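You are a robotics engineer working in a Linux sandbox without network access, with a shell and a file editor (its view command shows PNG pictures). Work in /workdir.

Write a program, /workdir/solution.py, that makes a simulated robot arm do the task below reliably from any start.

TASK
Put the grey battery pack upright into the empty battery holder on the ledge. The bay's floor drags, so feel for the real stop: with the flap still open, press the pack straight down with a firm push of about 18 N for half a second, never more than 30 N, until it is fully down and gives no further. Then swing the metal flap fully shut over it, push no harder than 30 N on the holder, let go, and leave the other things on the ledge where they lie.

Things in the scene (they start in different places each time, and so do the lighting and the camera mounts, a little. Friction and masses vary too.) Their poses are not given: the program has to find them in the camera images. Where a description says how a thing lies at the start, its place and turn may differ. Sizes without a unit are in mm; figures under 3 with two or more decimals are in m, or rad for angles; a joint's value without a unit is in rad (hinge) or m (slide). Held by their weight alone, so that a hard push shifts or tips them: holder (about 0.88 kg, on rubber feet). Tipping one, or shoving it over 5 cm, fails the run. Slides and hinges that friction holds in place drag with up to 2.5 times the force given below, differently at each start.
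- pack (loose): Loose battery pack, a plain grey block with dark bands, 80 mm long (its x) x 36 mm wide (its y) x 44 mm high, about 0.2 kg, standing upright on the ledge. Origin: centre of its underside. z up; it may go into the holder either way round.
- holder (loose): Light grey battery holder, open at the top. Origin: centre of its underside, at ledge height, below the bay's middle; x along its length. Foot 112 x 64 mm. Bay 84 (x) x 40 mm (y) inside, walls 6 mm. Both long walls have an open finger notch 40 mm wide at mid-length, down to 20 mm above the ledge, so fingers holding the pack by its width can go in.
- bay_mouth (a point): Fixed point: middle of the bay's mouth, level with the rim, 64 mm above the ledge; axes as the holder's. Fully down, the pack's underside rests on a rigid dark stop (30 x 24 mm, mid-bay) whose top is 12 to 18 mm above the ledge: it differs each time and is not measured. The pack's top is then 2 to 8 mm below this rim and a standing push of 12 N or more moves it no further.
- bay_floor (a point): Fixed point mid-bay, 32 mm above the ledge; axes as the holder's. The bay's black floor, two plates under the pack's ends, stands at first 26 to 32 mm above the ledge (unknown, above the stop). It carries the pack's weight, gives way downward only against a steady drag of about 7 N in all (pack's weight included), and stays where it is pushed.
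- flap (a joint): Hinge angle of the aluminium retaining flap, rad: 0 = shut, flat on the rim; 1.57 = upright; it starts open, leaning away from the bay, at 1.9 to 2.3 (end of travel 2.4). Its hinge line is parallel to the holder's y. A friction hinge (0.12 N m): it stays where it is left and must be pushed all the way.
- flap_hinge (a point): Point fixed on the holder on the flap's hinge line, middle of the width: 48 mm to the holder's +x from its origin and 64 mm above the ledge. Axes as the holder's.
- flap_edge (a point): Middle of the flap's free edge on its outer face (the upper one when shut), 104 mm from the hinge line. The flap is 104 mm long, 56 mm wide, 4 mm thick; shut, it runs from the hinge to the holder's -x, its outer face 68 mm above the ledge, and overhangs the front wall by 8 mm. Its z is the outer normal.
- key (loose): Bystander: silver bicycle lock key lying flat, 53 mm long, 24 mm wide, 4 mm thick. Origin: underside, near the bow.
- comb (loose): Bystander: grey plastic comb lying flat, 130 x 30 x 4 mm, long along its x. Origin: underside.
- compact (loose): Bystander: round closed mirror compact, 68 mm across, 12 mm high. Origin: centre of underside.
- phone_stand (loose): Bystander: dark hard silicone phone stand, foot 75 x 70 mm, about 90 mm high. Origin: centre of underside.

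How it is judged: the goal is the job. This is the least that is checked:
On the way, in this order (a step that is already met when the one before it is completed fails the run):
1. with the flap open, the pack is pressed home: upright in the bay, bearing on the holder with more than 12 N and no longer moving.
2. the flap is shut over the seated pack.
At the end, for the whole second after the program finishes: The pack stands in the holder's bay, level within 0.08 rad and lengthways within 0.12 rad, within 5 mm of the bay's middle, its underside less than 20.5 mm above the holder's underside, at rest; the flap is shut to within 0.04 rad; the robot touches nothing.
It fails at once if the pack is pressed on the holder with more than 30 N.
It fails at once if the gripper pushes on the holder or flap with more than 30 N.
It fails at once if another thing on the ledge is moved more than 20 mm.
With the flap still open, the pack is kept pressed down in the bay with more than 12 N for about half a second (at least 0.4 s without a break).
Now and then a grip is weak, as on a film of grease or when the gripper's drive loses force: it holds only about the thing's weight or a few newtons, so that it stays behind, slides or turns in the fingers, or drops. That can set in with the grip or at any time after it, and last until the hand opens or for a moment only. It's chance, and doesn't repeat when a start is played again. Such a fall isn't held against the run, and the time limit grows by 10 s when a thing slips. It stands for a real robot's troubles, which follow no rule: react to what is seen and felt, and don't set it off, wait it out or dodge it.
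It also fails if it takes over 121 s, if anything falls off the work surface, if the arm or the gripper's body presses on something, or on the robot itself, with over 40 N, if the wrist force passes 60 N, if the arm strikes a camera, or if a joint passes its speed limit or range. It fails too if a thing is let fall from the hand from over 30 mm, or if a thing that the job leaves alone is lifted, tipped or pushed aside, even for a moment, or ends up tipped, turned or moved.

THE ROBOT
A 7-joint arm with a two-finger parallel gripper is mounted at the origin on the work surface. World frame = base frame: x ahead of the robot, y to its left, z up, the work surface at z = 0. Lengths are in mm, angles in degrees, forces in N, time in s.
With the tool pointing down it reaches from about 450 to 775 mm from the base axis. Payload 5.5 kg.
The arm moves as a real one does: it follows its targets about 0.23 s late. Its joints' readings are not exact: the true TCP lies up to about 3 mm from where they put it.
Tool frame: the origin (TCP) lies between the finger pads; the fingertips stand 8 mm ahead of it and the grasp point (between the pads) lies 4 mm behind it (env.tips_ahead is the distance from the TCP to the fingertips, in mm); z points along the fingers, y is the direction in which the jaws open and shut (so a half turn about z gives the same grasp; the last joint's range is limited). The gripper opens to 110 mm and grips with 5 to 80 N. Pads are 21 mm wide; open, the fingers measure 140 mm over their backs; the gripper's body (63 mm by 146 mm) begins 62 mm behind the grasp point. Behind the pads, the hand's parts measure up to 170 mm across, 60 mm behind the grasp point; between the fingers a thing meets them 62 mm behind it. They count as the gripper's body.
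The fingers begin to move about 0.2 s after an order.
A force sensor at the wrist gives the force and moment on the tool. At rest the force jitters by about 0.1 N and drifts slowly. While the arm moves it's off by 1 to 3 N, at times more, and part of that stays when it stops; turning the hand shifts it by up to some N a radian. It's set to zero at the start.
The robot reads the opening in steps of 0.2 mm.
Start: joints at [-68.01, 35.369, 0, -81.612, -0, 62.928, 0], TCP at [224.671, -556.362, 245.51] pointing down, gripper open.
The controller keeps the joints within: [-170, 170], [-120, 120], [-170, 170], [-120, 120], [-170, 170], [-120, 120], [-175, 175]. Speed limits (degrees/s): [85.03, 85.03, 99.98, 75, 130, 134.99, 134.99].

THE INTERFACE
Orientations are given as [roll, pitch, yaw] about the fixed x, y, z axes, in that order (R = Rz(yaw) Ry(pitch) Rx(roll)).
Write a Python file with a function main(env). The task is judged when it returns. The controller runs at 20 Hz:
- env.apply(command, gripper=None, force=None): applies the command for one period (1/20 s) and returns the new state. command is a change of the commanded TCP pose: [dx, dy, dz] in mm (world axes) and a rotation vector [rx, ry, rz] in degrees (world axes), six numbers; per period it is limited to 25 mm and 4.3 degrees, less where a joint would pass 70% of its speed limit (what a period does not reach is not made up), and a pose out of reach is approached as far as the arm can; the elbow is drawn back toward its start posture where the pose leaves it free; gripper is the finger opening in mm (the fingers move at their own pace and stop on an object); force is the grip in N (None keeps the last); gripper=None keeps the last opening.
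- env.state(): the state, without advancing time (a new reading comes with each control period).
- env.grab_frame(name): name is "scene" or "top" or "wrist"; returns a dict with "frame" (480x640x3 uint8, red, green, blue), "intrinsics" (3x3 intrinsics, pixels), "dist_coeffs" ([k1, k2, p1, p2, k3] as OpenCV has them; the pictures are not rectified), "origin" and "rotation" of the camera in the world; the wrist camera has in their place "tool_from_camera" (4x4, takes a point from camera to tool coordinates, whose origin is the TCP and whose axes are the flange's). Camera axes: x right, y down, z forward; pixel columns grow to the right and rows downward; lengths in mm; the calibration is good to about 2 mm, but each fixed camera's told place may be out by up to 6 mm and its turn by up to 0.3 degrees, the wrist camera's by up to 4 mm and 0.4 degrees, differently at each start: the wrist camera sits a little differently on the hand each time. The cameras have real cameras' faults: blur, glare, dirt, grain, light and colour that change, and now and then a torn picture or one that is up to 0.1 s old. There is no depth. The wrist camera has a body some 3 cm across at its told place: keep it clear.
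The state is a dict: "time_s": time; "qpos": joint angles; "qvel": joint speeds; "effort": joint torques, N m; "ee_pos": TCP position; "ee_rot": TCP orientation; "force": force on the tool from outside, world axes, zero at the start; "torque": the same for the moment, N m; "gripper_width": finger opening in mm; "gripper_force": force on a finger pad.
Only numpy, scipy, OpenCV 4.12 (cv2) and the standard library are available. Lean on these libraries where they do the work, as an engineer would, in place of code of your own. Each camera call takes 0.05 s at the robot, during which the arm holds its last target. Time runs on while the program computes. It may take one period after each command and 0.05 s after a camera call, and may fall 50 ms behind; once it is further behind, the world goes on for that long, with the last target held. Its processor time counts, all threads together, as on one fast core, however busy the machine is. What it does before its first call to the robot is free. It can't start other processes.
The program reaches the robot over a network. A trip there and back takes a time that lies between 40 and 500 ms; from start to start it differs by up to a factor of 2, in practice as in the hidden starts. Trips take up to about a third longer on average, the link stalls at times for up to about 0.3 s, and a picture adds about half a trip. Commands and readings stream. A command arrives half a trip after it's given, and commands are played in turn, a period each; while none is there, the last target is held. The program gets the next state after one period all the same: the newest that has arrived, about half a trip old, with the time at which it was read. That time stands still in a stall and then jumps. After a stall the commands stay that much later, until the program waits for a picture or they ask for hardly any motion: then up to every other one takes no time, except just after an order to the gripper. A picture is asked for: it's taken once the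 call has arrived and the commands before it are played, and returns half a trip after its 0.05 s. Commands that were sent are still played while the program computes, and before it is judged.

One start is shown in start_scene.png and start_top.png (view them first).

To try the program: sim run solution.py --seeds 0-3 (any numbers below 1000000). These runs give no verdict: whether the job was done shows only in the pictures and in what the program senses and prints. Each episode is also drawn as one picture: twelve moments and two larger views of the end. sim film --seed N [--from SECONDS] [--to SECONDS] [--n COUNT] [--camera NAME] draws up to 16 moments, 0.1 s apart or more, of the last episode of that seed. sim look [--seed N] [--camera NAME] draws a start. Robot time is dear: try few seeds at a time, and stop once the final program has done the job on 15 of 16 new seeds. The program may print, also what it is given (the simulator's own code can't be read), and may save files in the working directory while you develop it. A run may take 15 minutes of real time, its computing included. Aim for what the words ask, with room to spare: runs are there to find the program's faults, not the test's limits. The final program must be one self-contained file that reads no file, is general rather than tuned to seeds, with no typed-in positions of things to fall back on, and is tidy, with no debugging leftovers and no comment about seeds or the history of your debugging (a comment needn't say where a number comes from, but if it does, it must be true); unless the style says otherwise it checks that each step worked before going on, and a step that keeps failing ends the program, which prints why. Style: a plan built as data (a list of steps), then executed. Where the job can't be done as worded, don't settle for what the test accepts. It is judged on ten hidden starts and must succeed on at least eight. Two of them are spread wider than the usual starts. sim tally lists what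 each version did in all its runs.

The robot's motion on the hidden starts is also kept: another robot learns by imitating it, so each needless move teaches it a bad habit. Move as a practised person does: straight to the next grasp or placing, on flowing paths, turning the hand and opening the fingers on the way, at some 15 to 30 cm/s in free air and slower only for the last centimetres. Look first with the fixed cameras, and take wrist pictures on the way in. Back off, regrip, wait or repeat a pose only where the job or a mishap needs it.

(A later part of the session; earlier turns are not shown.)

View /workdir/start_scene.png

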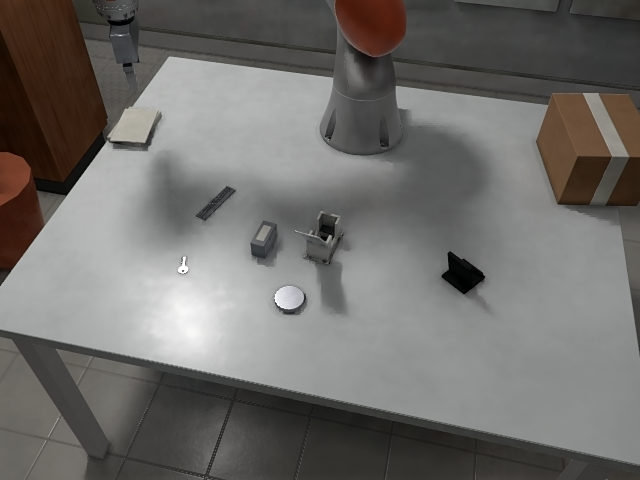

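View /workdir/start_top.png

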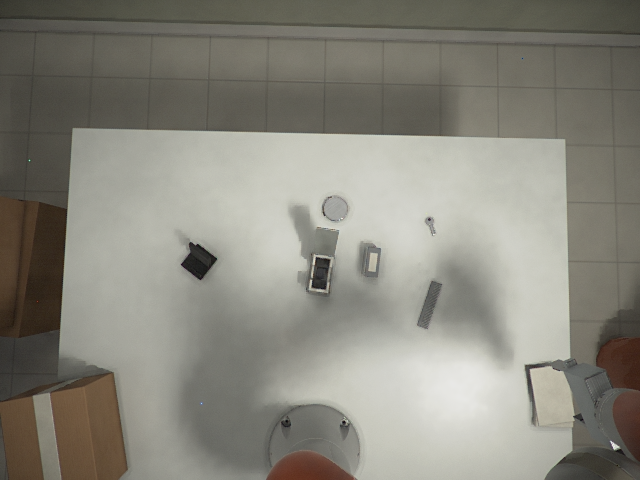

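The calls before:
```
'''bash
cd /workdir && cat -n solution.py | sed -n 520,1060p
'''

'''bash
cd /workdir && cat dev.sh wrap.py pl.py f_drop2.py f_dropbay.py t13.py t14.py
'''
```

```text
   520	        Readings come late, so the target leads the measured height only by as much as would
   521	        give PEAK against a stop met at once. Returns False on passing `lowest`.
   522	        """
   523	        stiffness *= min((480 / np.linalg.norm(self.pose[:2])) ** 2, 1.4)
   524	        self.steady(0.15, 0.1, math.inf)
   525	        drag, sag = max(self.force[2] - rest, 0.0), self.z - self.pose[2]
   526	        deadline = self.state["time_s"] + 45
   527	        while self.z > lowest and self.state["time_s"] < deadline:
   528	            watch()
   529	            push = max(push, min(drag + 4.0, PEAK - 3.0))
   530	            if self.force[2] - rest < min(drag + 2.5, push - 1.0):
   531	                lead = sag + (PEAK - drag) / stiffness
   532	                self.step(self.at_height(np.clip(self.z - lead, self.pose[2] - 3.0 * DT, self.pose[2])))
   533	                continue
   534	            self.step(self.at_height(self.z - sag - (push + 1.5 - drag) / stiffness))
   535	            load = drag + 1.0
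   536	            for _ in range(6):
   537	                stands = self.steady(dwell, 0.15, 2.5)
   538	                before, load = load, self.force[2] - rest
   539	                if stands and push - 1.5 < load < max(PEAK - 3.0, push + 2.0):
   540	                    return True
   541	                if load < min(before + 0.7, push - 1.5):      # it gives way: that was drag, not the stop
   542	                    drag, sag = max(load, 0.0), max(self.z - self.pose[2], 0.0)
   543	                    break
   544	                self.step(self.at_height(self.pose[2] - (push - load) / stiffness))
   545	                self.hold(0.35)
   546	        return False
   547	
   548	
   549	# ---------------------------------------------------------------- the job
   550	
   551	class Job:
   552	    """The steps of the plan, and what they have learnt about the scene."""
   553	
   554	    def __init__(self, env):
   555	        self.arm = Arm(env)
   556	        self.tips = env.tips_ahead
   557	        self.park = self.arm.pose
   558	        self.holder = self.pack = None
   559	        self.home = None               # where the pack first stood
   560	        self.first_view = None
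   561	        self.seen_together = False
   562	        self.flap = FLAP_AT_START      # least and greatest angle it may have
   563	        self.grasp = None              # hand pose in which the pack is taken
   564	        self.opening = OPEN
   565	        self.roll = None               # hand poses that take and put down a fallen pack
   566	        self.held = None               # the pack's frame in the tool's
   567	        self.rest = 0.0                # vertical force reading when nothing is touched
   568	        self.sweep_lean = SWEEP_LEAN
   569	
   570	    # -- poses
   571	
   572	    def by_holder(self, x, y, z, lean=0.0):
   573	        """Hand pose in the holder's frame, camera on the flap's side."""
   574	        return np.r_[carry(thing_frame(self.holder), (x, y, z)), self.holder[3], lean]
   575	
   576	    def from_holder(self, point):
   577	        return carry(np.linalg.inv(thing_frame(self.holder)), point)
   578	
   579	    def over_bay(self, underside):
   580	        """Hand pose that holds the pack upright over the bay's middle."""
   581	        pose = hand_pose_of(thing_frame(self.holder) @ frame((0, 0, underside)) @ np.linalg.inv(self.held))
   582	        pose[3] = self.holder[3] + wrap(pose[3] - self.holder[3])
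   583	        return pose
   584	
   585	    def on_flap(self, angle, gap=0.0):
   586	        """Hand pose with the fingers `gap` off the flap's outer face, near its free edge.
   587	
   588	        While the flap leans back further than the fingers, their side bears on its edge;
   589	        after that their tips bear on its face. They slide toward the hinge on the way, so
   590	        that friction presses the holder down instead of tipping it.
   591	        """
   592	        tilt = math.radians(self.sweep_lean)
   593	        up, out = np.array([math.sin(tilt), 0, math.cos(tilt)]), np.array([math.cos(tilt), 0, -math.sin(tilt)])
   594	        along = np.array([-math.cos(angle), 0, math.sin(angle)])
   595	        normal = np.array([math.sin(angle), 0, math.cos(angle)])
   596	        overlap = np.interp(angle, (0, 2.4), (18, 12))
   597	        edge = HINGE + FLAP_LENGTH * along + (FLAP_THICKNESS + gap) * normal
   598	        corner = edge - overlap * (up if angle > math.pi / 2 + tilt else along)
   599	        corner += normal * 2 * FINGER_HALF * max(0.0, math.sin(tilt - angle))
   600	        return self.by_holder(*(corner + FINGER_HALF * out + self.tips * up), self.sweep_lean)
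   601	
   602	    def camera_room(self, pose):
   603	        """Distance from the wrist camera's centre to the flap."""
   604	        camera = carry(hand_frame(pose), CAMERA_IN_HAND)
   605	        return min(box_distance(flap_frame(self.holder, angle), *FLAP_BOX, camera) for angle in np.linspace(*self.flap, 3))
   606	
   607	    def hand_room(self, pose, opening):
   608	        """Clearance of fingers, hand, camera and wrist from the ledge, the holder and the flap."""
   609	        parts = [(x, y * (opening / 2 + 15), self.tips, 0) for x in (-FINGER_HALF, FINGER_HALF) for y in (-1, 1)]
   610	        parts += [(x, y, z, 2) for x in (-31.5, 31.5) for y in (-80, -40, 0, 40, 80) for z in (-66, -100, -135)]
   611	        parts = np.array(parts + [(*CAMERA_IN_HAND, 25), (0, 0, -180, 60), (0, 0, -WRIST_TO_TCP, 90)])
   612	        points = carry(hand_frame(pose), parts[:, :3])
   613	        gaps = [points[:, 2], box_distance(thing_frame(self.holder), (-48, -26, 0), (48, 26, RIM), points)]
   614	        gaps += [box_distance(flap_frame(self.holder, angle), *FLAP_BOX, points) for angle in self.flap]
   615	        return (np.min(gaps, 0) - parts[:, 3]).min()
   616	
   617	    def plan_grasp(self):
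   618	        """Lean so that in the bay the camera clears the flap; of the two ways round, turn least."""
   619	        lean = reachable_lean([self.by_holder(0, 0, z) for z in (50, 85, 110)], GRASP_LEAN, 4.0)
   620	        options = []
   621	        for heading, opening in itertools.product(wrap(self.pack[3], 180) + np.array([-180, 0, 180]), (OPEN, RELEASED)):
   622	            pose = np.r_[self.pack[:2], GRASP_Z, heading, lean]
   623	            pose[4] = reachable_lean(pose, lean)
   624	            turning = abs(heading - self.arm.pose[3]) + 1.2 * abs(heading - self.holder[3])
   625	            if abs(joints(pose)[0, -1]) < JOINT_RANGES[-1] and self.hand_room(pose, opening) > 2.5:
   626	                options.append((30 * abs(pose[4] - lean) + turning - opening, pose, opening))
   627	        if not options:
   628	            raise Mishap("again", "the pack stands too close to the holder for the hand")
   629	        _, self.grasp, self.opening = min(options, key=lambda option: option[0])
   630	
   631	    def plan_roll(self, fallen, top):
   632	        """Hand poses that take a fallen pack by its ends and roll it well past its balance.
   633	
   634	        Its top looks toward the bearing `top`. It is put down where it lies or on an
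   635	        empty part of the ledge, whichever takes the least motion.
   636	        """
   637	        side = math.copysign(1, self.home[1] - self.holder[1])
   638	        spots = np.array([(r * math.cos(a), r * math.sin(a), 0) for r in range(480, 661, 30)
   639	                          for a in math.atan2(self.holder[1], self.holder[0]) + side * np.arange(0.35, 1.0, 0.06)])
   640	        spots = spots[abs(spots[:, 1]) < 420]
   641	        spots = spots[np.argsort(self.first_view.clutter(spots, 70))[:4]]
   642	        options = []
   643	        for flip, lean in itertools.product((-1, 0, 1), (48, 36, 24, 10, -5)):
   644	            sign, bearing = (1 if flip == 0 else -1), math.radians(top)
   645	            take = np.r_[fallen[:2] + 6 * np.array([math.cos(bearing), math.sin(bearing)]),
   646	                         PACK_WIDTH - 11, wrap(top) + 180 * flip, sign * lean]
   647	            if not within_limits(take[None]):
   648	                continue
   649	            puts = [(*fallen[:2], take[3])] + [(x, y, h) for x, y, _ in spots for h in range(-150, 151, 30)]
   650	            for x, y, heading in puts:
   651	                put = np.array([x, y, PACK_TOP / 2 + 7, heading, sign * max(lean - 72, -68)])
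   652	                poses = np.vstack([take, np.linspace(with_height(take, LOOK_Z), with_height(put, LOOK_Z), 9), put])
   653	                if within_limits(poses):
   654	                    options.append((abs(np.diff(joints(np.vstack([self.arm.pose, poses])), axis=0)).sum(), poses))
   655	        for _, poses in sorted(options, key=lambda option: option[0]):
   656	            if all(self.hand_room(pose, WIDE) > 5 for pose in poses):
   657	                return poses[0], poses[-1]
   658	        raise Mishap("again", "there is no room to stand the fallen pack up")
   659	
   660	    def travel(self, goal, *then, watch=lambda: None):
   661	        """Rise if low, then cross to `goal`, bowing the path if reach or the flap call for it."""
   662	        start, lift = self.arm.pose, []
   663	        if start[2] < LOOK_Z - 5:
   664	            start = in_reach(self.arm.at_height(LOOK_Z + 5))
   665	            lift = [Via(start, FAST, 50)]
   666	        dx, dy = goal[:2] - start[:2]
   667	        aside = np.array([-dy, dx, 0, 0, 0]) / max(math.hypot(dx, dy), 1.0)
   668	        options = []
   669	        for bow in (0, 20, -20, 45, -45, 80, -80, 130, -130):
   670	            vias = lift + [Via((start + goal) / 2 + bow * aside, FAST, 300)] * (bow != 0)
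   671	            vias.append(Via(goal, FAST, 40))
   672	            path = trajectory(self.arm.pose, vias)
   673	            room = box_distance(thing_frame(self.holder), (48, -28, 0), (125, 28, 165), path[:, :3])
   674	            crowding = min(55, room[0] - 3, room[-1] - 3) - room.min()
   675	            span = np.linalg.norm(wrist_from_shoulder(path), axis=1).min()
   676	            options.append((max(crowding, 0) + 3 * max(SPAN_MIN - 1 - span, 0), vias))
   677	            if options[-1][0] == 0:
   678	                break
   679	        self.arm.move(*min(options, key=lambda option: option[0])[1], *then, watch=watch)
   680	
   681	    # -- checks
   682	
   683	    def holding(self):
   684	        return 32 < self.arm.state["gripper_width"] < 42
   685	
   686	    def check_held(self):
   687	        if not self.holding():
   688	            self.pack[:2] = self.arm.state["ee_pos"][:2]
   689	            over_bay = np.linalg.norm(self.from_holder(self.arm.state["ee_pos"])[:2]) < 15
   690	            raise Mishap("unseated" if over_bay else "lost", "the pack has left the fingers")
   691	
   692	    def measure_flap(self, view, holder, angles):
   693	        angle, seen = view.flap_angle(holder, angles)
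   694	        if seen > 0.45:
   695	            self.flap = (angle - 0.04, angle + 0.04)
   696	        return seen > 0.45
   697	
   698	    def pack_in_bay(self, view):
   699	        """The best fit of the pack's label inside the bay, and its support."""
   700	        starts = [view.search(LABEL_EDGES, self.holder + [0, 0, z, 0, 0], 8, [0]) for z in (15, 23, 31)]
   701	        return max((view.fit(LABEL_EDGES, pose, pose[2], 8.0, 6.0) for pose in starts), key=lambda fit: fit[1])
   702	
   703	    # -- steps
   704	
   705	    def survey(self):
   706	        top = self.arm.look("top")
   707	        self.holder, self.pack = find_holder(top), find_pack(top)
   708	        self.first_view, self.seen_together = top, self.pack is not None
   709	        if self.pack is None:
   710	            self.pack = find_pack(self.arm.look("scene"))
   711	        if self.holder is None or self.pack is None:
   712	            raise Mishap("again", "the fixed cameras do not show both the holder and the pack")
   713	
   714	    def approach_pack(self):
   715	        self.plan_grasp()
   716	        self.arm.grip(self.opening, FIRM_GRIP)
   717	        self.travel(in_reach(with_height(self.grasp, LOOK_Z)))
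   718	
   719	    def sight_pack(self):
   720	        x, y = self.pack[:2]
   721	        pack = find_pack(self.arm.look("wrist", 7.0), xs=(x - 140, x + 140), ys=(y - 140, y + 140))
   722	        if pack is None:
   723	            raise Mishap("unseen", "the wrist camera does not show the pack standing upright")
   724	        if self.home is None:
   725	            self.home = pack.copy()
   726	            if self.seen_together:     # the top camera's error is common to both things
   727	                self.holder[:2] += pack[:2] - self.pack[:2]
   728	        self.pack = pack
   729	        self.plan_grasp()
   730	
   731	    def take_pack(self):
   732	        arm = self.arm
   733	        arm.grip(self.opening, FIRM_GRIP)
   734	        above = self.grasp + [0, 0, 40, 0, 0]
   735	        if np.linalg.norm((above - arm.pose)[[0, 1, 3]]) > 25:
   736	            self.travel(in_reach(with_height(above, LOOK_Z)), Via(above, FAST, 15), Via(self.grasp, NEAR))
   737	        else:
   738	            arm.move(Via(above, FAST, 20), Via(self.grasp, NEAR))
   739	        arm.arrive(6.0)
   740	        arm.grip(CLAMPED, LIGHT_GRIP)
   741	        if not arm.hold(1.5, until=lambda: self.holding() and arm.state["gripper_force"] > 1):
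   742	            raise Mishap("lost", "the fingers did not close on the pack")
   743	        self.held = np.linalg.inv(hand_frame(self.grasp)) @ frame((*self.grasp[:2], 0), (0, 0, self.grasp[3]))
   744	
   745	    def carry_pack(self):
   746	        """Bring the pack beside the holder, where the camera sees both it and the bay."""
   747	        side = 1 if self.from_holder(self.arm.pose[:3])[1] > 10 else -1
   748	        self.travel(in_reach(self.by_holder(0, 10 + side * 90, CARRY_Z, self.grasp[4])), watch=self.check_held)
   749	
   750	    def sight_bay(self):
   751	        """Measure pack and bay in one picture, so that the camera's own errors cancel."""
   752	        for _ in range(2):
   753	            view = self.arm.look("wrist", 1.2)
   754	            self.check_held()
   755	            expected = pose_of(view.tool @ self.held)
   756	            pack = view.search(LABEL_EDGES, expected, 12, [0])
   757	            for model in (LABEL_EDGES, HELD_EDGES):
   758	                pack, seen = view.fit(model, pack, expected[2], 6.0, 6.0)
   759	            if seen > 0.65:
   760	                break
   761	        else:
   762	            raise Mishap("askew", "the pack is not where the fingers took it")
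   763	        open_view = copy.deepcopy(view)
   764	        open_view.hide(thing_frame(pack), (-42, -20, 0), (42, 20, PACK_TOP))
   765	        open_view.hide(view.tool, (-13, -36, -70), (13, 36, 10))
   766	        holder, rim = open_view.fit(BAY_EDGES, open_view.search(BAY_EDGES, self.holder, 16, range(-6, 7, 2)), 0.0, 6.0)
< truncated lines 248-254 >
...4.0 and abs(turned) < 1.5:     # it sits as it was taken
   774	            pack = view.fit(HELD_EDGES, np.r_[pack[:4], expected[4]], expected[2] + holder[2], 0.8)[0]
   775	            pack[2] = expected[2] + holder[2]
   776	        # The jaws centre and square the pack, and the holder stands on the ledge: what the
   777	        # picture says otherwise is the camera's error.
   778	        across = view.tool[:3, 1]
   779	        error = np.r_[across[:2] * (across @ (pack - expected)[:3]), holder[2], wrap(pack[3] - expected[3]), 0]
   780	        self.held = np.linalg.inv(view.tool) @ thing_frame(pack - error)
   781	        self.holder = holder - error
   782	        side = np.sign(self.from_holder(self.arm.pose[:3])[1])
   783	        self.holder[:3] = carry(thing_frame(self.holder), (BAY_BIAS[0], side * BAY_BIAS[1], 0))
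   784	
   785	        lean = self.over_bay(0)[4]
   786	        strain = abs(reachable_lean([self.over_bay(z) for z in (15, 45, 75)], lean, -2.0) - lean)
   787	        if slid < -8 or abs(turned) > 6 or strain > 1 or self.camera_room(self.over_bay(26)) < CAMERA_ROOM - 4:
   788	            raise Mishap("askew", "the pack has slid or turned in the fingers")
   789	
   790	    def lowest_in_grip(self):
   791	        """How low the pack's underside may go before the camera nears the flap."""
   792	        heights = np.arange(STOP_LOW - 4, 27.0)
   793	        return next((z for z in heights if self.camera_room(self.over_bay(z)) > CAMERA_ROOM), heights[-1])
   794	
   795	    def insert_pack(self):
   796	        arm = self.arm
   797	        offset, free = self.over_bay(0)[2], [arm.force[2]]
   798	
   799	        def watch():
   800	            self.check_held()
   801	            if arm.z - offset > FLOOR_HIGH + 6:
   802	                if arm.z - offset < RIM + 12 and arm.force[2] > np.median(free) + 5:
   803	                    raise Mishap("blocked", "the pack caught on the holder")
   804	                free.append(arm.force[2])
   805	
   806	        end = max(STOP_HIGH + 1.5, self.lowest_in_grip())
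   807	        arm.move(Via(self.over_bay(RIM + 28), 200, 16), Via(self.over_bay(RIM + 4), NEAR),
   808	                 Via(self.over_bay(FLOOR_HIGH + 2), 60), Via(self.over_bay(end), 25), watch=watch)
   809	        self.rest = np.median(free[-10:])
   810	
   811	    def press_pack(self):
   812	        arm, slack = self.arm, []
   813	
   814	        def watch():
   815	            self.check_held()
   816	            slack.append(arm.force[2] < self.rest + 3 or arm.state["gripper_force"] < FIRM_GRIP / 2)
   817	            if sum(slack[-40:]) > 30:
   818	                raise Mishap("unseated", "the fingers slide along the pack")
   819	
   820	        arm.hold(2.0, until=lambda: arm.z < arm.pose[2] + 0.8)
   821	        arm.grip(CLAMPED, FIRM_GRIP)
   822	        if not arm.press(self.rest, PUSH, 0.5, STIFF_GRIP, self.over_bay(self.lowest_in_grip())[2], watch):
   823	            raise Mishap("unseated", "the stop lies lower than the hand may go with the pack in its grip")
   824	        print("seated: underside", round(arm.z - self.over_bay(0)[2], 2), "force", (arm.force - [0, 0, self.rest]).round(1), "room", round(self.camera_room(arm.pose)), "lean", arm.pose[4].round(1))  # DEV
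   825	
   826	    def release_pack(self):
   827	        arm = self.arm
   828	        arm.grip(RELEASED, LIGHT_GRIP)
   829	        if not arm.hold(1.5, until=lambda: arm.state["gripper_width"] > 43):
   830	            raise Mishap("again", "the fingers did not open")
   831	
   832	    def swing_flap(self):
   833	        """Rise over the flap's edge, closing the fingers, come down behind it and bring it over."""
   834	        arm = self.arm
   835	        angles = np.linspace(min(self.flap[1] + 0.12, 2.5), 0.0, 24)[:-1]
   836	        self.sweep_lean = SWEEP_LEAN
   837	        self.sweep_lean = reachable_lean([self.on_flap(a) for a in angles], SWEEP_LEAN, 5.0)
   838	        arc = [self.on_flap(a) for a in angles]
   839	        edge = self.from_holder(carry(flap_frame(self.holder, self.flap[0]), (-FLAP_LENGTH, 0, 0)))
   840	        over = max(edge[2] + self.tips + 18, arc[0][2] + 15)
   841	        vias = [Via(in_reach(arm.at_height(100)), FAST, 25)] if arm.pose[2] < 90 else []
   842	        if self.from_holder(arm.pose[:3])[0] < edge[0] - 45:
   843	            vias.append(Via(in_reach(self.by_holder(edge[0] - 35, 0, over, self.sweep_lean / 2)), FAST, 25))
   844	        vias.append(Via(self.by_holder(self.from_holder(arc[0][:3])[0] + 8, 0, over, self.sweep_lean), FAST, 20))
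   845	        vias += [Via(pose, 90 if i < 3 else 160, 10) for i, pose in enumerate(arc[:-1])]
   846	        vias += [Via(arc[-1], NEAR, 5), Via(self.on_flap(0, 1.5), 40)]
   847	
   848	        def watch():
   849	            if arm.pose[2] > 100 and arm.opening != FIST:
   850	                arm.grip(FIST, FIRM_GRIP)
   851	            if arm.z > 90 and np.linalg.norm(arm.force) > 18:
   852	                raise Mishap("flap", "the flap does not give way")
   853	
   854	        arm.move(*vias, watch=watch)
   855	
   856	    def press_flap(self):
   857	        if not self.arm.press(0.0, FLAP_PUSH, 0.2, STIFF_TIPS, self.on_flap(0, -4.0)[2]):
   858	            raise Mishap("flap", "the flap was not felt to come down on the rim")
   859	        arm = self.arm; print("flap", round(arm.z - self.on_flap(0)[2], 2), arm.force.round(1), "lean", self.sweep_lean)  # DEV
   860	
   861	    def withdraw(self):
   862	        self.arm.move(Via(in_reach(self.arm.at_height(max(self.arm.pose[2] + 20, CARRY_Z)))))
   863	
   864	    def check_flap(self):
   865	        view = self.arm.look("wrist", 12.0)
   866	        seen = view.support(SHUT_EDGES, thing_frame(view.search(SHUT_EDGES, self.holder, 12, (-2, 0, 2))), 3)
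   867	        print("shut", round(seen, 2), round(self.pack_in_bay(view)[1], 2))  # DEV
   868	        if seen < 0.5 or self.pack_in_bay(view)[1] > 0.85:
   869	            raise Mishap("flap", "the flap is not seen lying shut")
   870	
   871	    # -- steps that only a mishap calls for
   872	
   873	    def hover_over_pack(self):
   874	        """Open the hand and look down on the place where the pack left it."""
   875	        self.arm.grip(OPEN, FIRM_GRIP)
   876	        self.travel(in_reach(np.r_[self.pack[:2], LOOK_Z, self.arm.pose[3], GRASP_LEAN]))
   877	
   878	    def search_pack(self):
   879	        """Take the arm out of the top camera's view and look for the pack, upright or fallen."""
   880	        self.arm.grip(WIDE, LIGHT_GRIP)
   881	        self.travel(self.park)
   882	        top = self.arm.look("top", 12.0)
   883	        pack = find_pack(top)
   884	        if pack is not None:
   885	            self.pack = pack
   886	            return
   887	        if self.home is None:
   888	            raise Mishap("again", "the top camera no longer shows the pack")
   889	        known = [pose for _, pose in self.first_view.candidates(BLOCK_TEMPLATE, 40, 6)
   890	                 if np.linalg.norm(pose[:2] - self.home[:2]) > 35]
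   891	        for match, pose in top.candidates(BLOCK_TEMPLATE, 40, 6):
   892	            if match > 0.55 and all(np.linalg.norm(pose[:2] - old[:2]) > 20 for old in known):
   893	                self.pack = pose
   894	                raise Mishap("fallen", "the pack has fallen over")
   895	        raise Mishap("again", "the pack is nowhere to be seen")
   896	
   897	    def sight_fallen_pack(self):
   898	        arm = self.arm
   899	        arm.grip(WIDE, LIGHT_GRIP)
   900	        self.travel(in_reach(np.r_[self.pack[:2], LOOK_Z, wrap(self.pack[3] + 90, 180), 0]))
   901	        view = arm.look("wrist")
   902	        pose, seen = view.fit(SIDE_EDGES, view.search(SIDE_EDGES, self.pack, 36, range(-18, 19, 2)))
   903	        vents = [view.support(VENT_EDGES, thing_frame(pose + [0, 0, 0, turn, 0]), 1.5) for turn in (0, 180)]
   904	        print("side", self.pack.round(1), pose.round(1), seen, vents)  # DEV
   905	        if seen < 0.7 or abs(vents[0] - vents[1]) < 0.12:
   906	            self.pack = pose
   907	            raise Mishap("again", "the wrist camera does not show the pack lying on its side")
   908	        self.roll = self.plan_roll(pose, pose[3] + (90 if vents[0] > vents[1] else -90))
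   909	
   910	    def roll_pack(self):
   911	        arm, (take, put) = self.arm, self.roll
   912	        over_take, over_put = with_height(take, LOOK_Z), with_height(put, LOOK_Z)
   913	
   914	        def holding():
   915	            return 75 < arm.state["gripper_width"] < 86 and arm.state["gripper_force"] > 1
   916	
   917	        def watch():
   918	            if arm.state["gripper_width"] < 75:
   919	                raise Mishap("unseen", "the pack has left the fingers")
   920	
   921	        arm.move(Via(over_take, FAST, 20), Via(take, NEAR))
   922	        arm.arrive(6.0)
   923	        arm.grip(OPEN, 2 * LIGHT_GRIP)
   924	        if not arm.hold(1.5, until=holding):
   925	            raise Mishap("unseen", "the fingers did not close on the pack's ends")
   926	        arm.move(Via(over_take, 200, 40), Via(over_put, 200, 30), Via(put + [0, 0, 7, 0, 0], 80), watch=watch)
   927	        arm.grip(OPEN, 0.6 * LIGHT_GRIP)
   928	        arm.hold(0.3)
   929	        arm.move(Via(put, 25))
   930	        arm.arrive(2.0)
   931	        arm.grip(WIDE, LIGHT_GRIP)
   932	        arm.hold(1.5, until=lambda: arm.state["gripper_width"] > 95)
   933	        self.pack = np.r_[put[:2], 0, put[3] + 90, 0]
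   934	        arm.move(Via(over_put, FAST, 30), Via(in_reach(np.r_[put[:2], LOOK_Z, put[3], 0])))
   935	
   936	    def back_out(self):
   937	        self.arm.move(Via(in_reach(self.arm.at_height(CARRY_Z + 10))), watch=self.check_held)
   938	
   939	    def set_pack_down(self):
   940	        """Stand the pack where it came from; the light grip lets the ledge level it."""
   941	        arm = self.arm
   942	        self.pack[:2] = self.grasp[:2]
   943	        self.travel(in_reach(with_height(self.grasp, CARRY_Z)),
   944	                    Via(self.grasp + [0, 0, 30, 0, 0], 150), Via(self.grasp - [0, 0, 4, 0, 0], 50),
   945	                    watch=self.check_held)
   946	        arm.arrive(6.0)
   947	        self.release_pack()
   948	
   949	    def sight_pack_in_bay(self):
   950	        arm = self.arm
   951	        arm.move(Via(in_reach(arm.at_height(max(arm.pose[2] + 1, 100))), FAST, 20),
   952	                 Via(in_reach(self.by_holder(0, 0, LOOK_Z + 10))))
   953	        pack, seen = self.pack_in_bay(arm.look("wrist"))
   954	        print("in bay", self.from_holder(pack[:3]).round(1), pack[3:].round(1), seen)  # DEV
   955	        if seen < 0.7 or abs(pack[4]) > 8 or np.linalg.norm(pack[:2] - self.holder[:2]) > 9:
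   956	            raise Mishap("lost", "the pack does not stand in the bay")
   957	
   958	    def press_with_tips(self):
   959	        """The floor's drag may not be felt on the way here, so push a little above its greatest."""
   960	        arm = self.arm
   961	        lean = reachable_lean([self.by_holder(0, 0, z) for z in (60, 85, 110)], -3.0, 2.0)
   962	        tilt = math.radians(lean)
   963	
   964	        def pressing(underside):
   965	            z = underside + PACK_TOP + self.tips * math.cos(tilt) + FINGER_HALF * abs(math.sin(tilt))
   966	            return self.by_holder(0, 0, z, lean)
   967	
   968	        rest = arm.force[2]
   969	        arm.grip(FIST, LIGHT_GRIP)
   970	        arm.move(Via(pressing(FLOOR_HIGH + 5), NEAR, 5), Via(pressing(STOP_HIGH + 2.5), 20))
   971	        if not arm.press(rest, PUSH + 2.5, 0.5, STIFF_TIPS, pressing(STOP_LOW - 4)[2]):
   972	            raise Mishap("unseated", "no stop was felt under the pack")
   973	        print("tips: underside", round(arm.z - pressing(0)[2], 2), arm.force.round(1))  # DEV
   974	
   975	    def sight_flap(self):
   976	        if not self.measure_flap(self.arm.look("wrist"), self.holder, np.arange(0.0, 2.42, 0.03)):
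   977	            raise Mishap("again", "the wrist camera does not show the flap")
   978	
   979	
   980	# ---------------------------------------------------------------- the plan
   981	
   982	Step = namedtuple("Step", "name action")
   983	
   984	PLAN = [
   985	    Step("find the pack and the holder", Job.survey),
   986	    Step("go to the pack", Job.approach_pack),
   987	    Step("sight the pack", Job.sight_pack),
   988	    Step("take the pack", Job.take_pack),
   989	    Step("carry the pack to the holder", Job.carry_pack),
   990	    Step("sight the bay", Job.sight_bay),
   991	    Step("lower the pack into the bay", Job.insert_pack),
   992	    Step("press the pack home", Job.press_pack),
   993	    Step("let go of the pack", Job.release_pack),
   994	    Step("swing the flap over", Job.swing_flap),
   995	    Step("press the flap shut", Job.press_flap),
   996	    Step("withdraw", Job.withdraw),
   997	    Step("check the flap", Job.check_flap),
   998	]
   999	
  1000	
  1001	def plan_from(action):
  1002	    return PLAN[[step.action for step in PLAN].index(action):]
  1003	
  1004	
  1005	REGRASP = [Step("look where the pack was left", Job.hover_over_pack)] + plan_from(Job.sight_pack)
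  1006	SET_DOWN = [Step("set the pack down", Job.set_pack_down)] + REGRASP
  1007	
  1008	# What remains to be done after each kind of mishap; "again" repeats the step itself.
  1009	RECOVERY = {
  1010	    "lost": REGRASP,
  1011	    "unseen": [Step("search for the pack", Job.search_pack)] + plan_from(Job.approach_pack),
  1012	    "fallen": [Step("sight the fallen pack", Job.sight_fallen_pack),
  1013	               Step("stand the pack up", Job.roll_pack)] + plan_from(Job.approach_pack),
  1014	    "askew": SET_DOWN,
  1015	    "blocked": [Step("back out of the bay", Job.back_out)] + SET_DOWN,
  1016	    "unseated": [Step("let go of the pack", Job.release_pack),
  1017	                 Step("see that the pack is in the bay", Job.sight_pack_in_bay),
  1018	                 Step("press the pack home with the fingertips", Job.press_with_tips)] + plan_from(Job.swing_flap),
  1019	    "flap": [Step("withdraw", Job.withdraw), Step("sight the flap", Job.sight_flap)] + plan_from(Job.swing_flap),
  1020	}
  1021	
  1022	
  1023	def main(env):
  1024	    job, steps, failures = Job(env), list(PLAN), Counter()
  1025	    while steps:
  1026	        step = steps.pop(0)
  1027	        try:
  1028	            step.action(job)
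  1029	        except Mishap as mishap:
  1030	            failures[step.name] += 1
  1031	            if failures[step.name] > TRIES:
  1032	                print(f"Giving up, '{step.name}' keeps failing: {mishap}.")
  1033	                return
  1034	            print(f"Mishap in '{step.name}': {mishap}.")
  1035	            steps = [step] + steps if mishap.kind == "again" else list(RECOVERY[mishap.kind])
  1036	    print("Done: the pack is pressed home and the flap is shut.")
```

```text
#!/bin/bash
cat solution.py wrap.py $2 > dev.py; sim run dev.py --seeds $1 | tee data/last.txt | grep -v '^  printed'
python3 - <<'P'
import re,os
seed=None
for l in open('data/last.txt'):
    m=re.match(r'seed (\d+):',l)
    if m: seed=m[1]
    m=re.match(r'\s+id (\d+)',l)
    if m: os.rename(f'data/r{m[1]}.pkl',f'data/run{seed}.pkl')
P

# ---- dev wrapper
import pickle as _pk, traceback as _tb
_main=main
class _Env:
    def __init__(s,e): s.e=e; s.tips_ahead=e.tips_ahead; s.log=[]; s.pics=[]; s.cmd=np.array(e.state()['ee_pos']); s.name=''; s.job=None
    def state(s): return s.e.state()
    def apply(s,c,gripper=None,force=None):
        gripper,force=_fault(s,gripper,force)
        st=s.e.apply(c,gripper=gripper,force=force); s.cmd=s.cmd+c[:3]; s.log.append((s.name,s.cmd,st)); return st
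    def grab_frame(s,n):
        f=s.e.grab_frame(n); j=s.job
        s.pics.append((s.name,n,f,s.e.state(),{k:(v.copy() if hasattr(v,'copy') else v) for k,v in vars(j).items() if k not in ("arm","first_view")} if j else {}))
        if s.name=='sight_fallen_pack': _pk.dump(s.pics[-1],open(f'data/fallen{int(s.pics[0][2]["origin"][0]*1000)}.pkl','wb'))
        return f
def _fault(s,g,f): return g,f
def _trace(fn,name):
    def g(job,*a,**k):
        e=job.arm.env; e.name=name; e.job=job; e.marks.append(f"{name}@{e.state()['time_s']:.1f}")
        if name=='release_pack' and DEVPIC: e.grab_frame('wrist')
        return fn(job,*a,**k)
    return g
def main(env):
    e=_Env(env); e.marks=[]
    for L in [PLAN]+[r for r in globals().get('RECOVERY',{}).values()]:
        for i,st in enumerate(L):
            if hasattr(st,'action') and st.action.__name__!='g': L[i]=st._replace(action=_trace(st.action,st.action.__name__))
    try: _main(e)
    except Exception: print(_tb.format_exc())
    print(' '.join(e.marks))
    pk={}
    for n,c,st in e.log: pk[n]=max(pk.get(n,0),float(np.linalg.norm(st['force'])))
    print({k:round(v,1) for k,v in pk.items() if v>5})
    k=int(e.pics[0][2]['origin'][0]*1000); print('id',k)
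    _pk.dump(dict(log=e.log,pics=e.pics),open(f'data/r{k}.pkl','wb'))
DEVPIC=False
import pickle,sys,numpy as np
P=pickle.load(open(f'data/run{sys.argv[1]}.pkl','rb')); names=sys.argv[2].split(','); n=int(sys.argv[3]) if len(sys.argv)>3 else 1
np.set_printoptions(suppress=True)
for i,(nm,c,s) in enumerate(P['log']):
    if nm in names and i%n==0: print(nm[:8],'%.2f'%s['time_s'],'%.2f %.2f'%(c[2],s['ee_pos'][2]),(s['ee_pos']-c)[:2].round(1),s['force'].round(1),'%.1f %.0f'%(s['gripper_width'],s['gripper_force']))
_F={'n':0}
def _fault(s,g,f):
    if s.name=='carry_pack':
        _F['n']+=1
        if _F['n']==21: return 42,10
        if _F['n']==26: return 24,10
    if s.e.state()["time_s"]>75: raise RuntimeError("stop")
    return g,f
_F={'n':0}
def _fault(s,g,f):
    if s.name=='insert_pack' and s.cmd[2]<AT:
        _F['n']+=1
        if _F['n']==1: return 39,10
        if _F['n']==4: return 24,10
    return g,f
AT=84
from solution import *
class Env:
    def __init__(s,rng,drag,stop,ks,kc,trip):
        s.__dict__.update(locals()); s.t=0; s.cmd=[56.5]; s.f=56.5; s.floor=56.5+drag*(1/ks+1/kc); s.q=[]; s.H=[(0,s.floor,drag)]; s.c=56.5; s.pl=[56.5]*3; s.stall=0; s.peak=0; s.held=0; s.seen=s.H[0]
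    def state(s): t,z,F=s.seen; return dict(time_s=t,ee_pos=np.array([480,0,z]),ee_rot=[180,0,180],force=np.array([0,0,F]))
    def apply(s,c,**k):
        s.t+=DT; s.c+=c[2]; s.q.append((s.t+s.trip/2,s.c))
        if s.t>s.stall and s.rng.random()<.02: s.stall=s.t+s.rng.uniform(.1,.3)
        x=s.pl[-1]
        if s.t>s.stall:
            for _ in range(1+(int(s.t/DT)%2)):
                if s.q and s.q[0][0]<=s.t: x=s.q.pop(0)[1]
        s.pl.append(x); s.f+=(s.pl[-2]-s.f)*.32; k=1/(1/s.ks+1/s.kc)
        s.floor=max(s.stop,min(s.floor,s.f+s.drag/k)); F=max(0,(s.floor-s.f)*k); s.peak=max(s.peak,F); s.held+=DT*(F>12 and s.floor==s.stop); s.F=F
        s.H.append((s.t,s.f+F/s.ks+s.rng.normal(0,.018),F+s.rng.normal(0,.1)))
        if s.t>s.stall: s.seen=[h for h in s.H[-12:] if h[0]<=max(s.t-s.trip/2,0)][-1]
        return s.state()
rng=np.random.default_rng(0)
for drag in (7,15,17.5):
    R=[]
    for i in range(40):
        e=Env(rng,drag,rng.uniform(49,55),rng.uniform(50,80),rng.uniform(100,200),rng.uniform(.15,.4)); a=Arm(e); a.pose[2]=a.target[2,3]=56.5
        ok=a.press(rng.uniform(-1,1),PUSH,.5,STIFF_GRIP,45); R.append((ok,e.floor==e.stop,e.peak,e.F,e.t,e.held))
    R=np.array(R); print(drag,'ok',R[:,0].mean(),'home',R[:,1].mean(),'peak',R[:,2].max().round(1),'final',R[:,3].mean().round(1),'t',R[:,4].mean().round(1),R[:,4].max().round(1),'held',R[:,5].min().round(2))
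from solution import *
class Env:
    def __init__(s,rng,drag,stop,ks,kc,trip):
        s.__dict__.update(locals()); s.t=0; s.cmd=[56.5]; s.f=56.5; s.floor=55.5; s.q=[]; s.H=[(0,56.5,0)]; s.c=56.5; s.pl=[56.5]*3; s.stall=0; s.peak=0; s.held=0; s.seen=s.H[0]
    def state(s): t,z,F=s.seen; return dict(time_s=t,ee_pos=np.array([480,0,z]),ee_rot=[180,0,180],force=np.array([0,0,F]))
    def apply(s,c,**k):
        s.t+=DT; s.c+=c[2]; s.q.append((s.t+s.trip/2,s.c))
        if s.t>s.stall and s.rng.random()<.02: s.stall=s.t+s.rng.uniform(.1,.3)
        x=s.pl[-1]
        if s.t>s.stall:
            for _ in range(1+(int(s.t/DT)%2)):
                if s.q and s.q[0][0]<=s.t: x=s.q.pop(0)[1]
        s.pl.append(x); s.f+=(s.pl[-2]-s.f)*.32; k=1/(1/s.ks+1/s.kc)
        s.floor=max(s.stop,min(s.floor,s.f+s.drag/k)); F=max(0,(s.floor-s.f)*k); s.peak=max(s.peak,F); s.held+=DT*(F>12 and s.floor==s.stop); s.F=F
        s.H.append((s.t,s.f+F/s.ks+s.rng.normal(0,.018),F+s.rng.normal(0,.1)))
        if s.t>s.stall: s.seen=[h for h in s.H[-12:] if h[0]<=max(s.t-s.trip/2,0)][-1]
        return s.state()
rng=np.random.default_rng(0)
for drag in (7,15,17.5):
    R=[]
    for i in range(40):
        e=Env(rng,drag,rng.uniform(49,55),rng.uniform(50,80),rng.uniform(30,45),rng.uniform(.15,.4)); a=Arm(e); a.pose[2]=a.target[2,3]=56.5
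        ok=a.press(rng.uniform(-1,1),PUSH+2.5,.5,STIFF_TIPS,45); R.append((ok,e.floor==e.stop,e.peak,e.F,e.t,e.held))
    R=np.array(R); print(drag,'ok',R[:,0].mean(),'home',R[:,1].mean(),'peak',R[:,2].max().round(1),'final',R[:,3].mean().round(1),'t',R[:,4].mean().round(1),R[:,4].max().round(1),'held',R[:,5].min().round(2))
```

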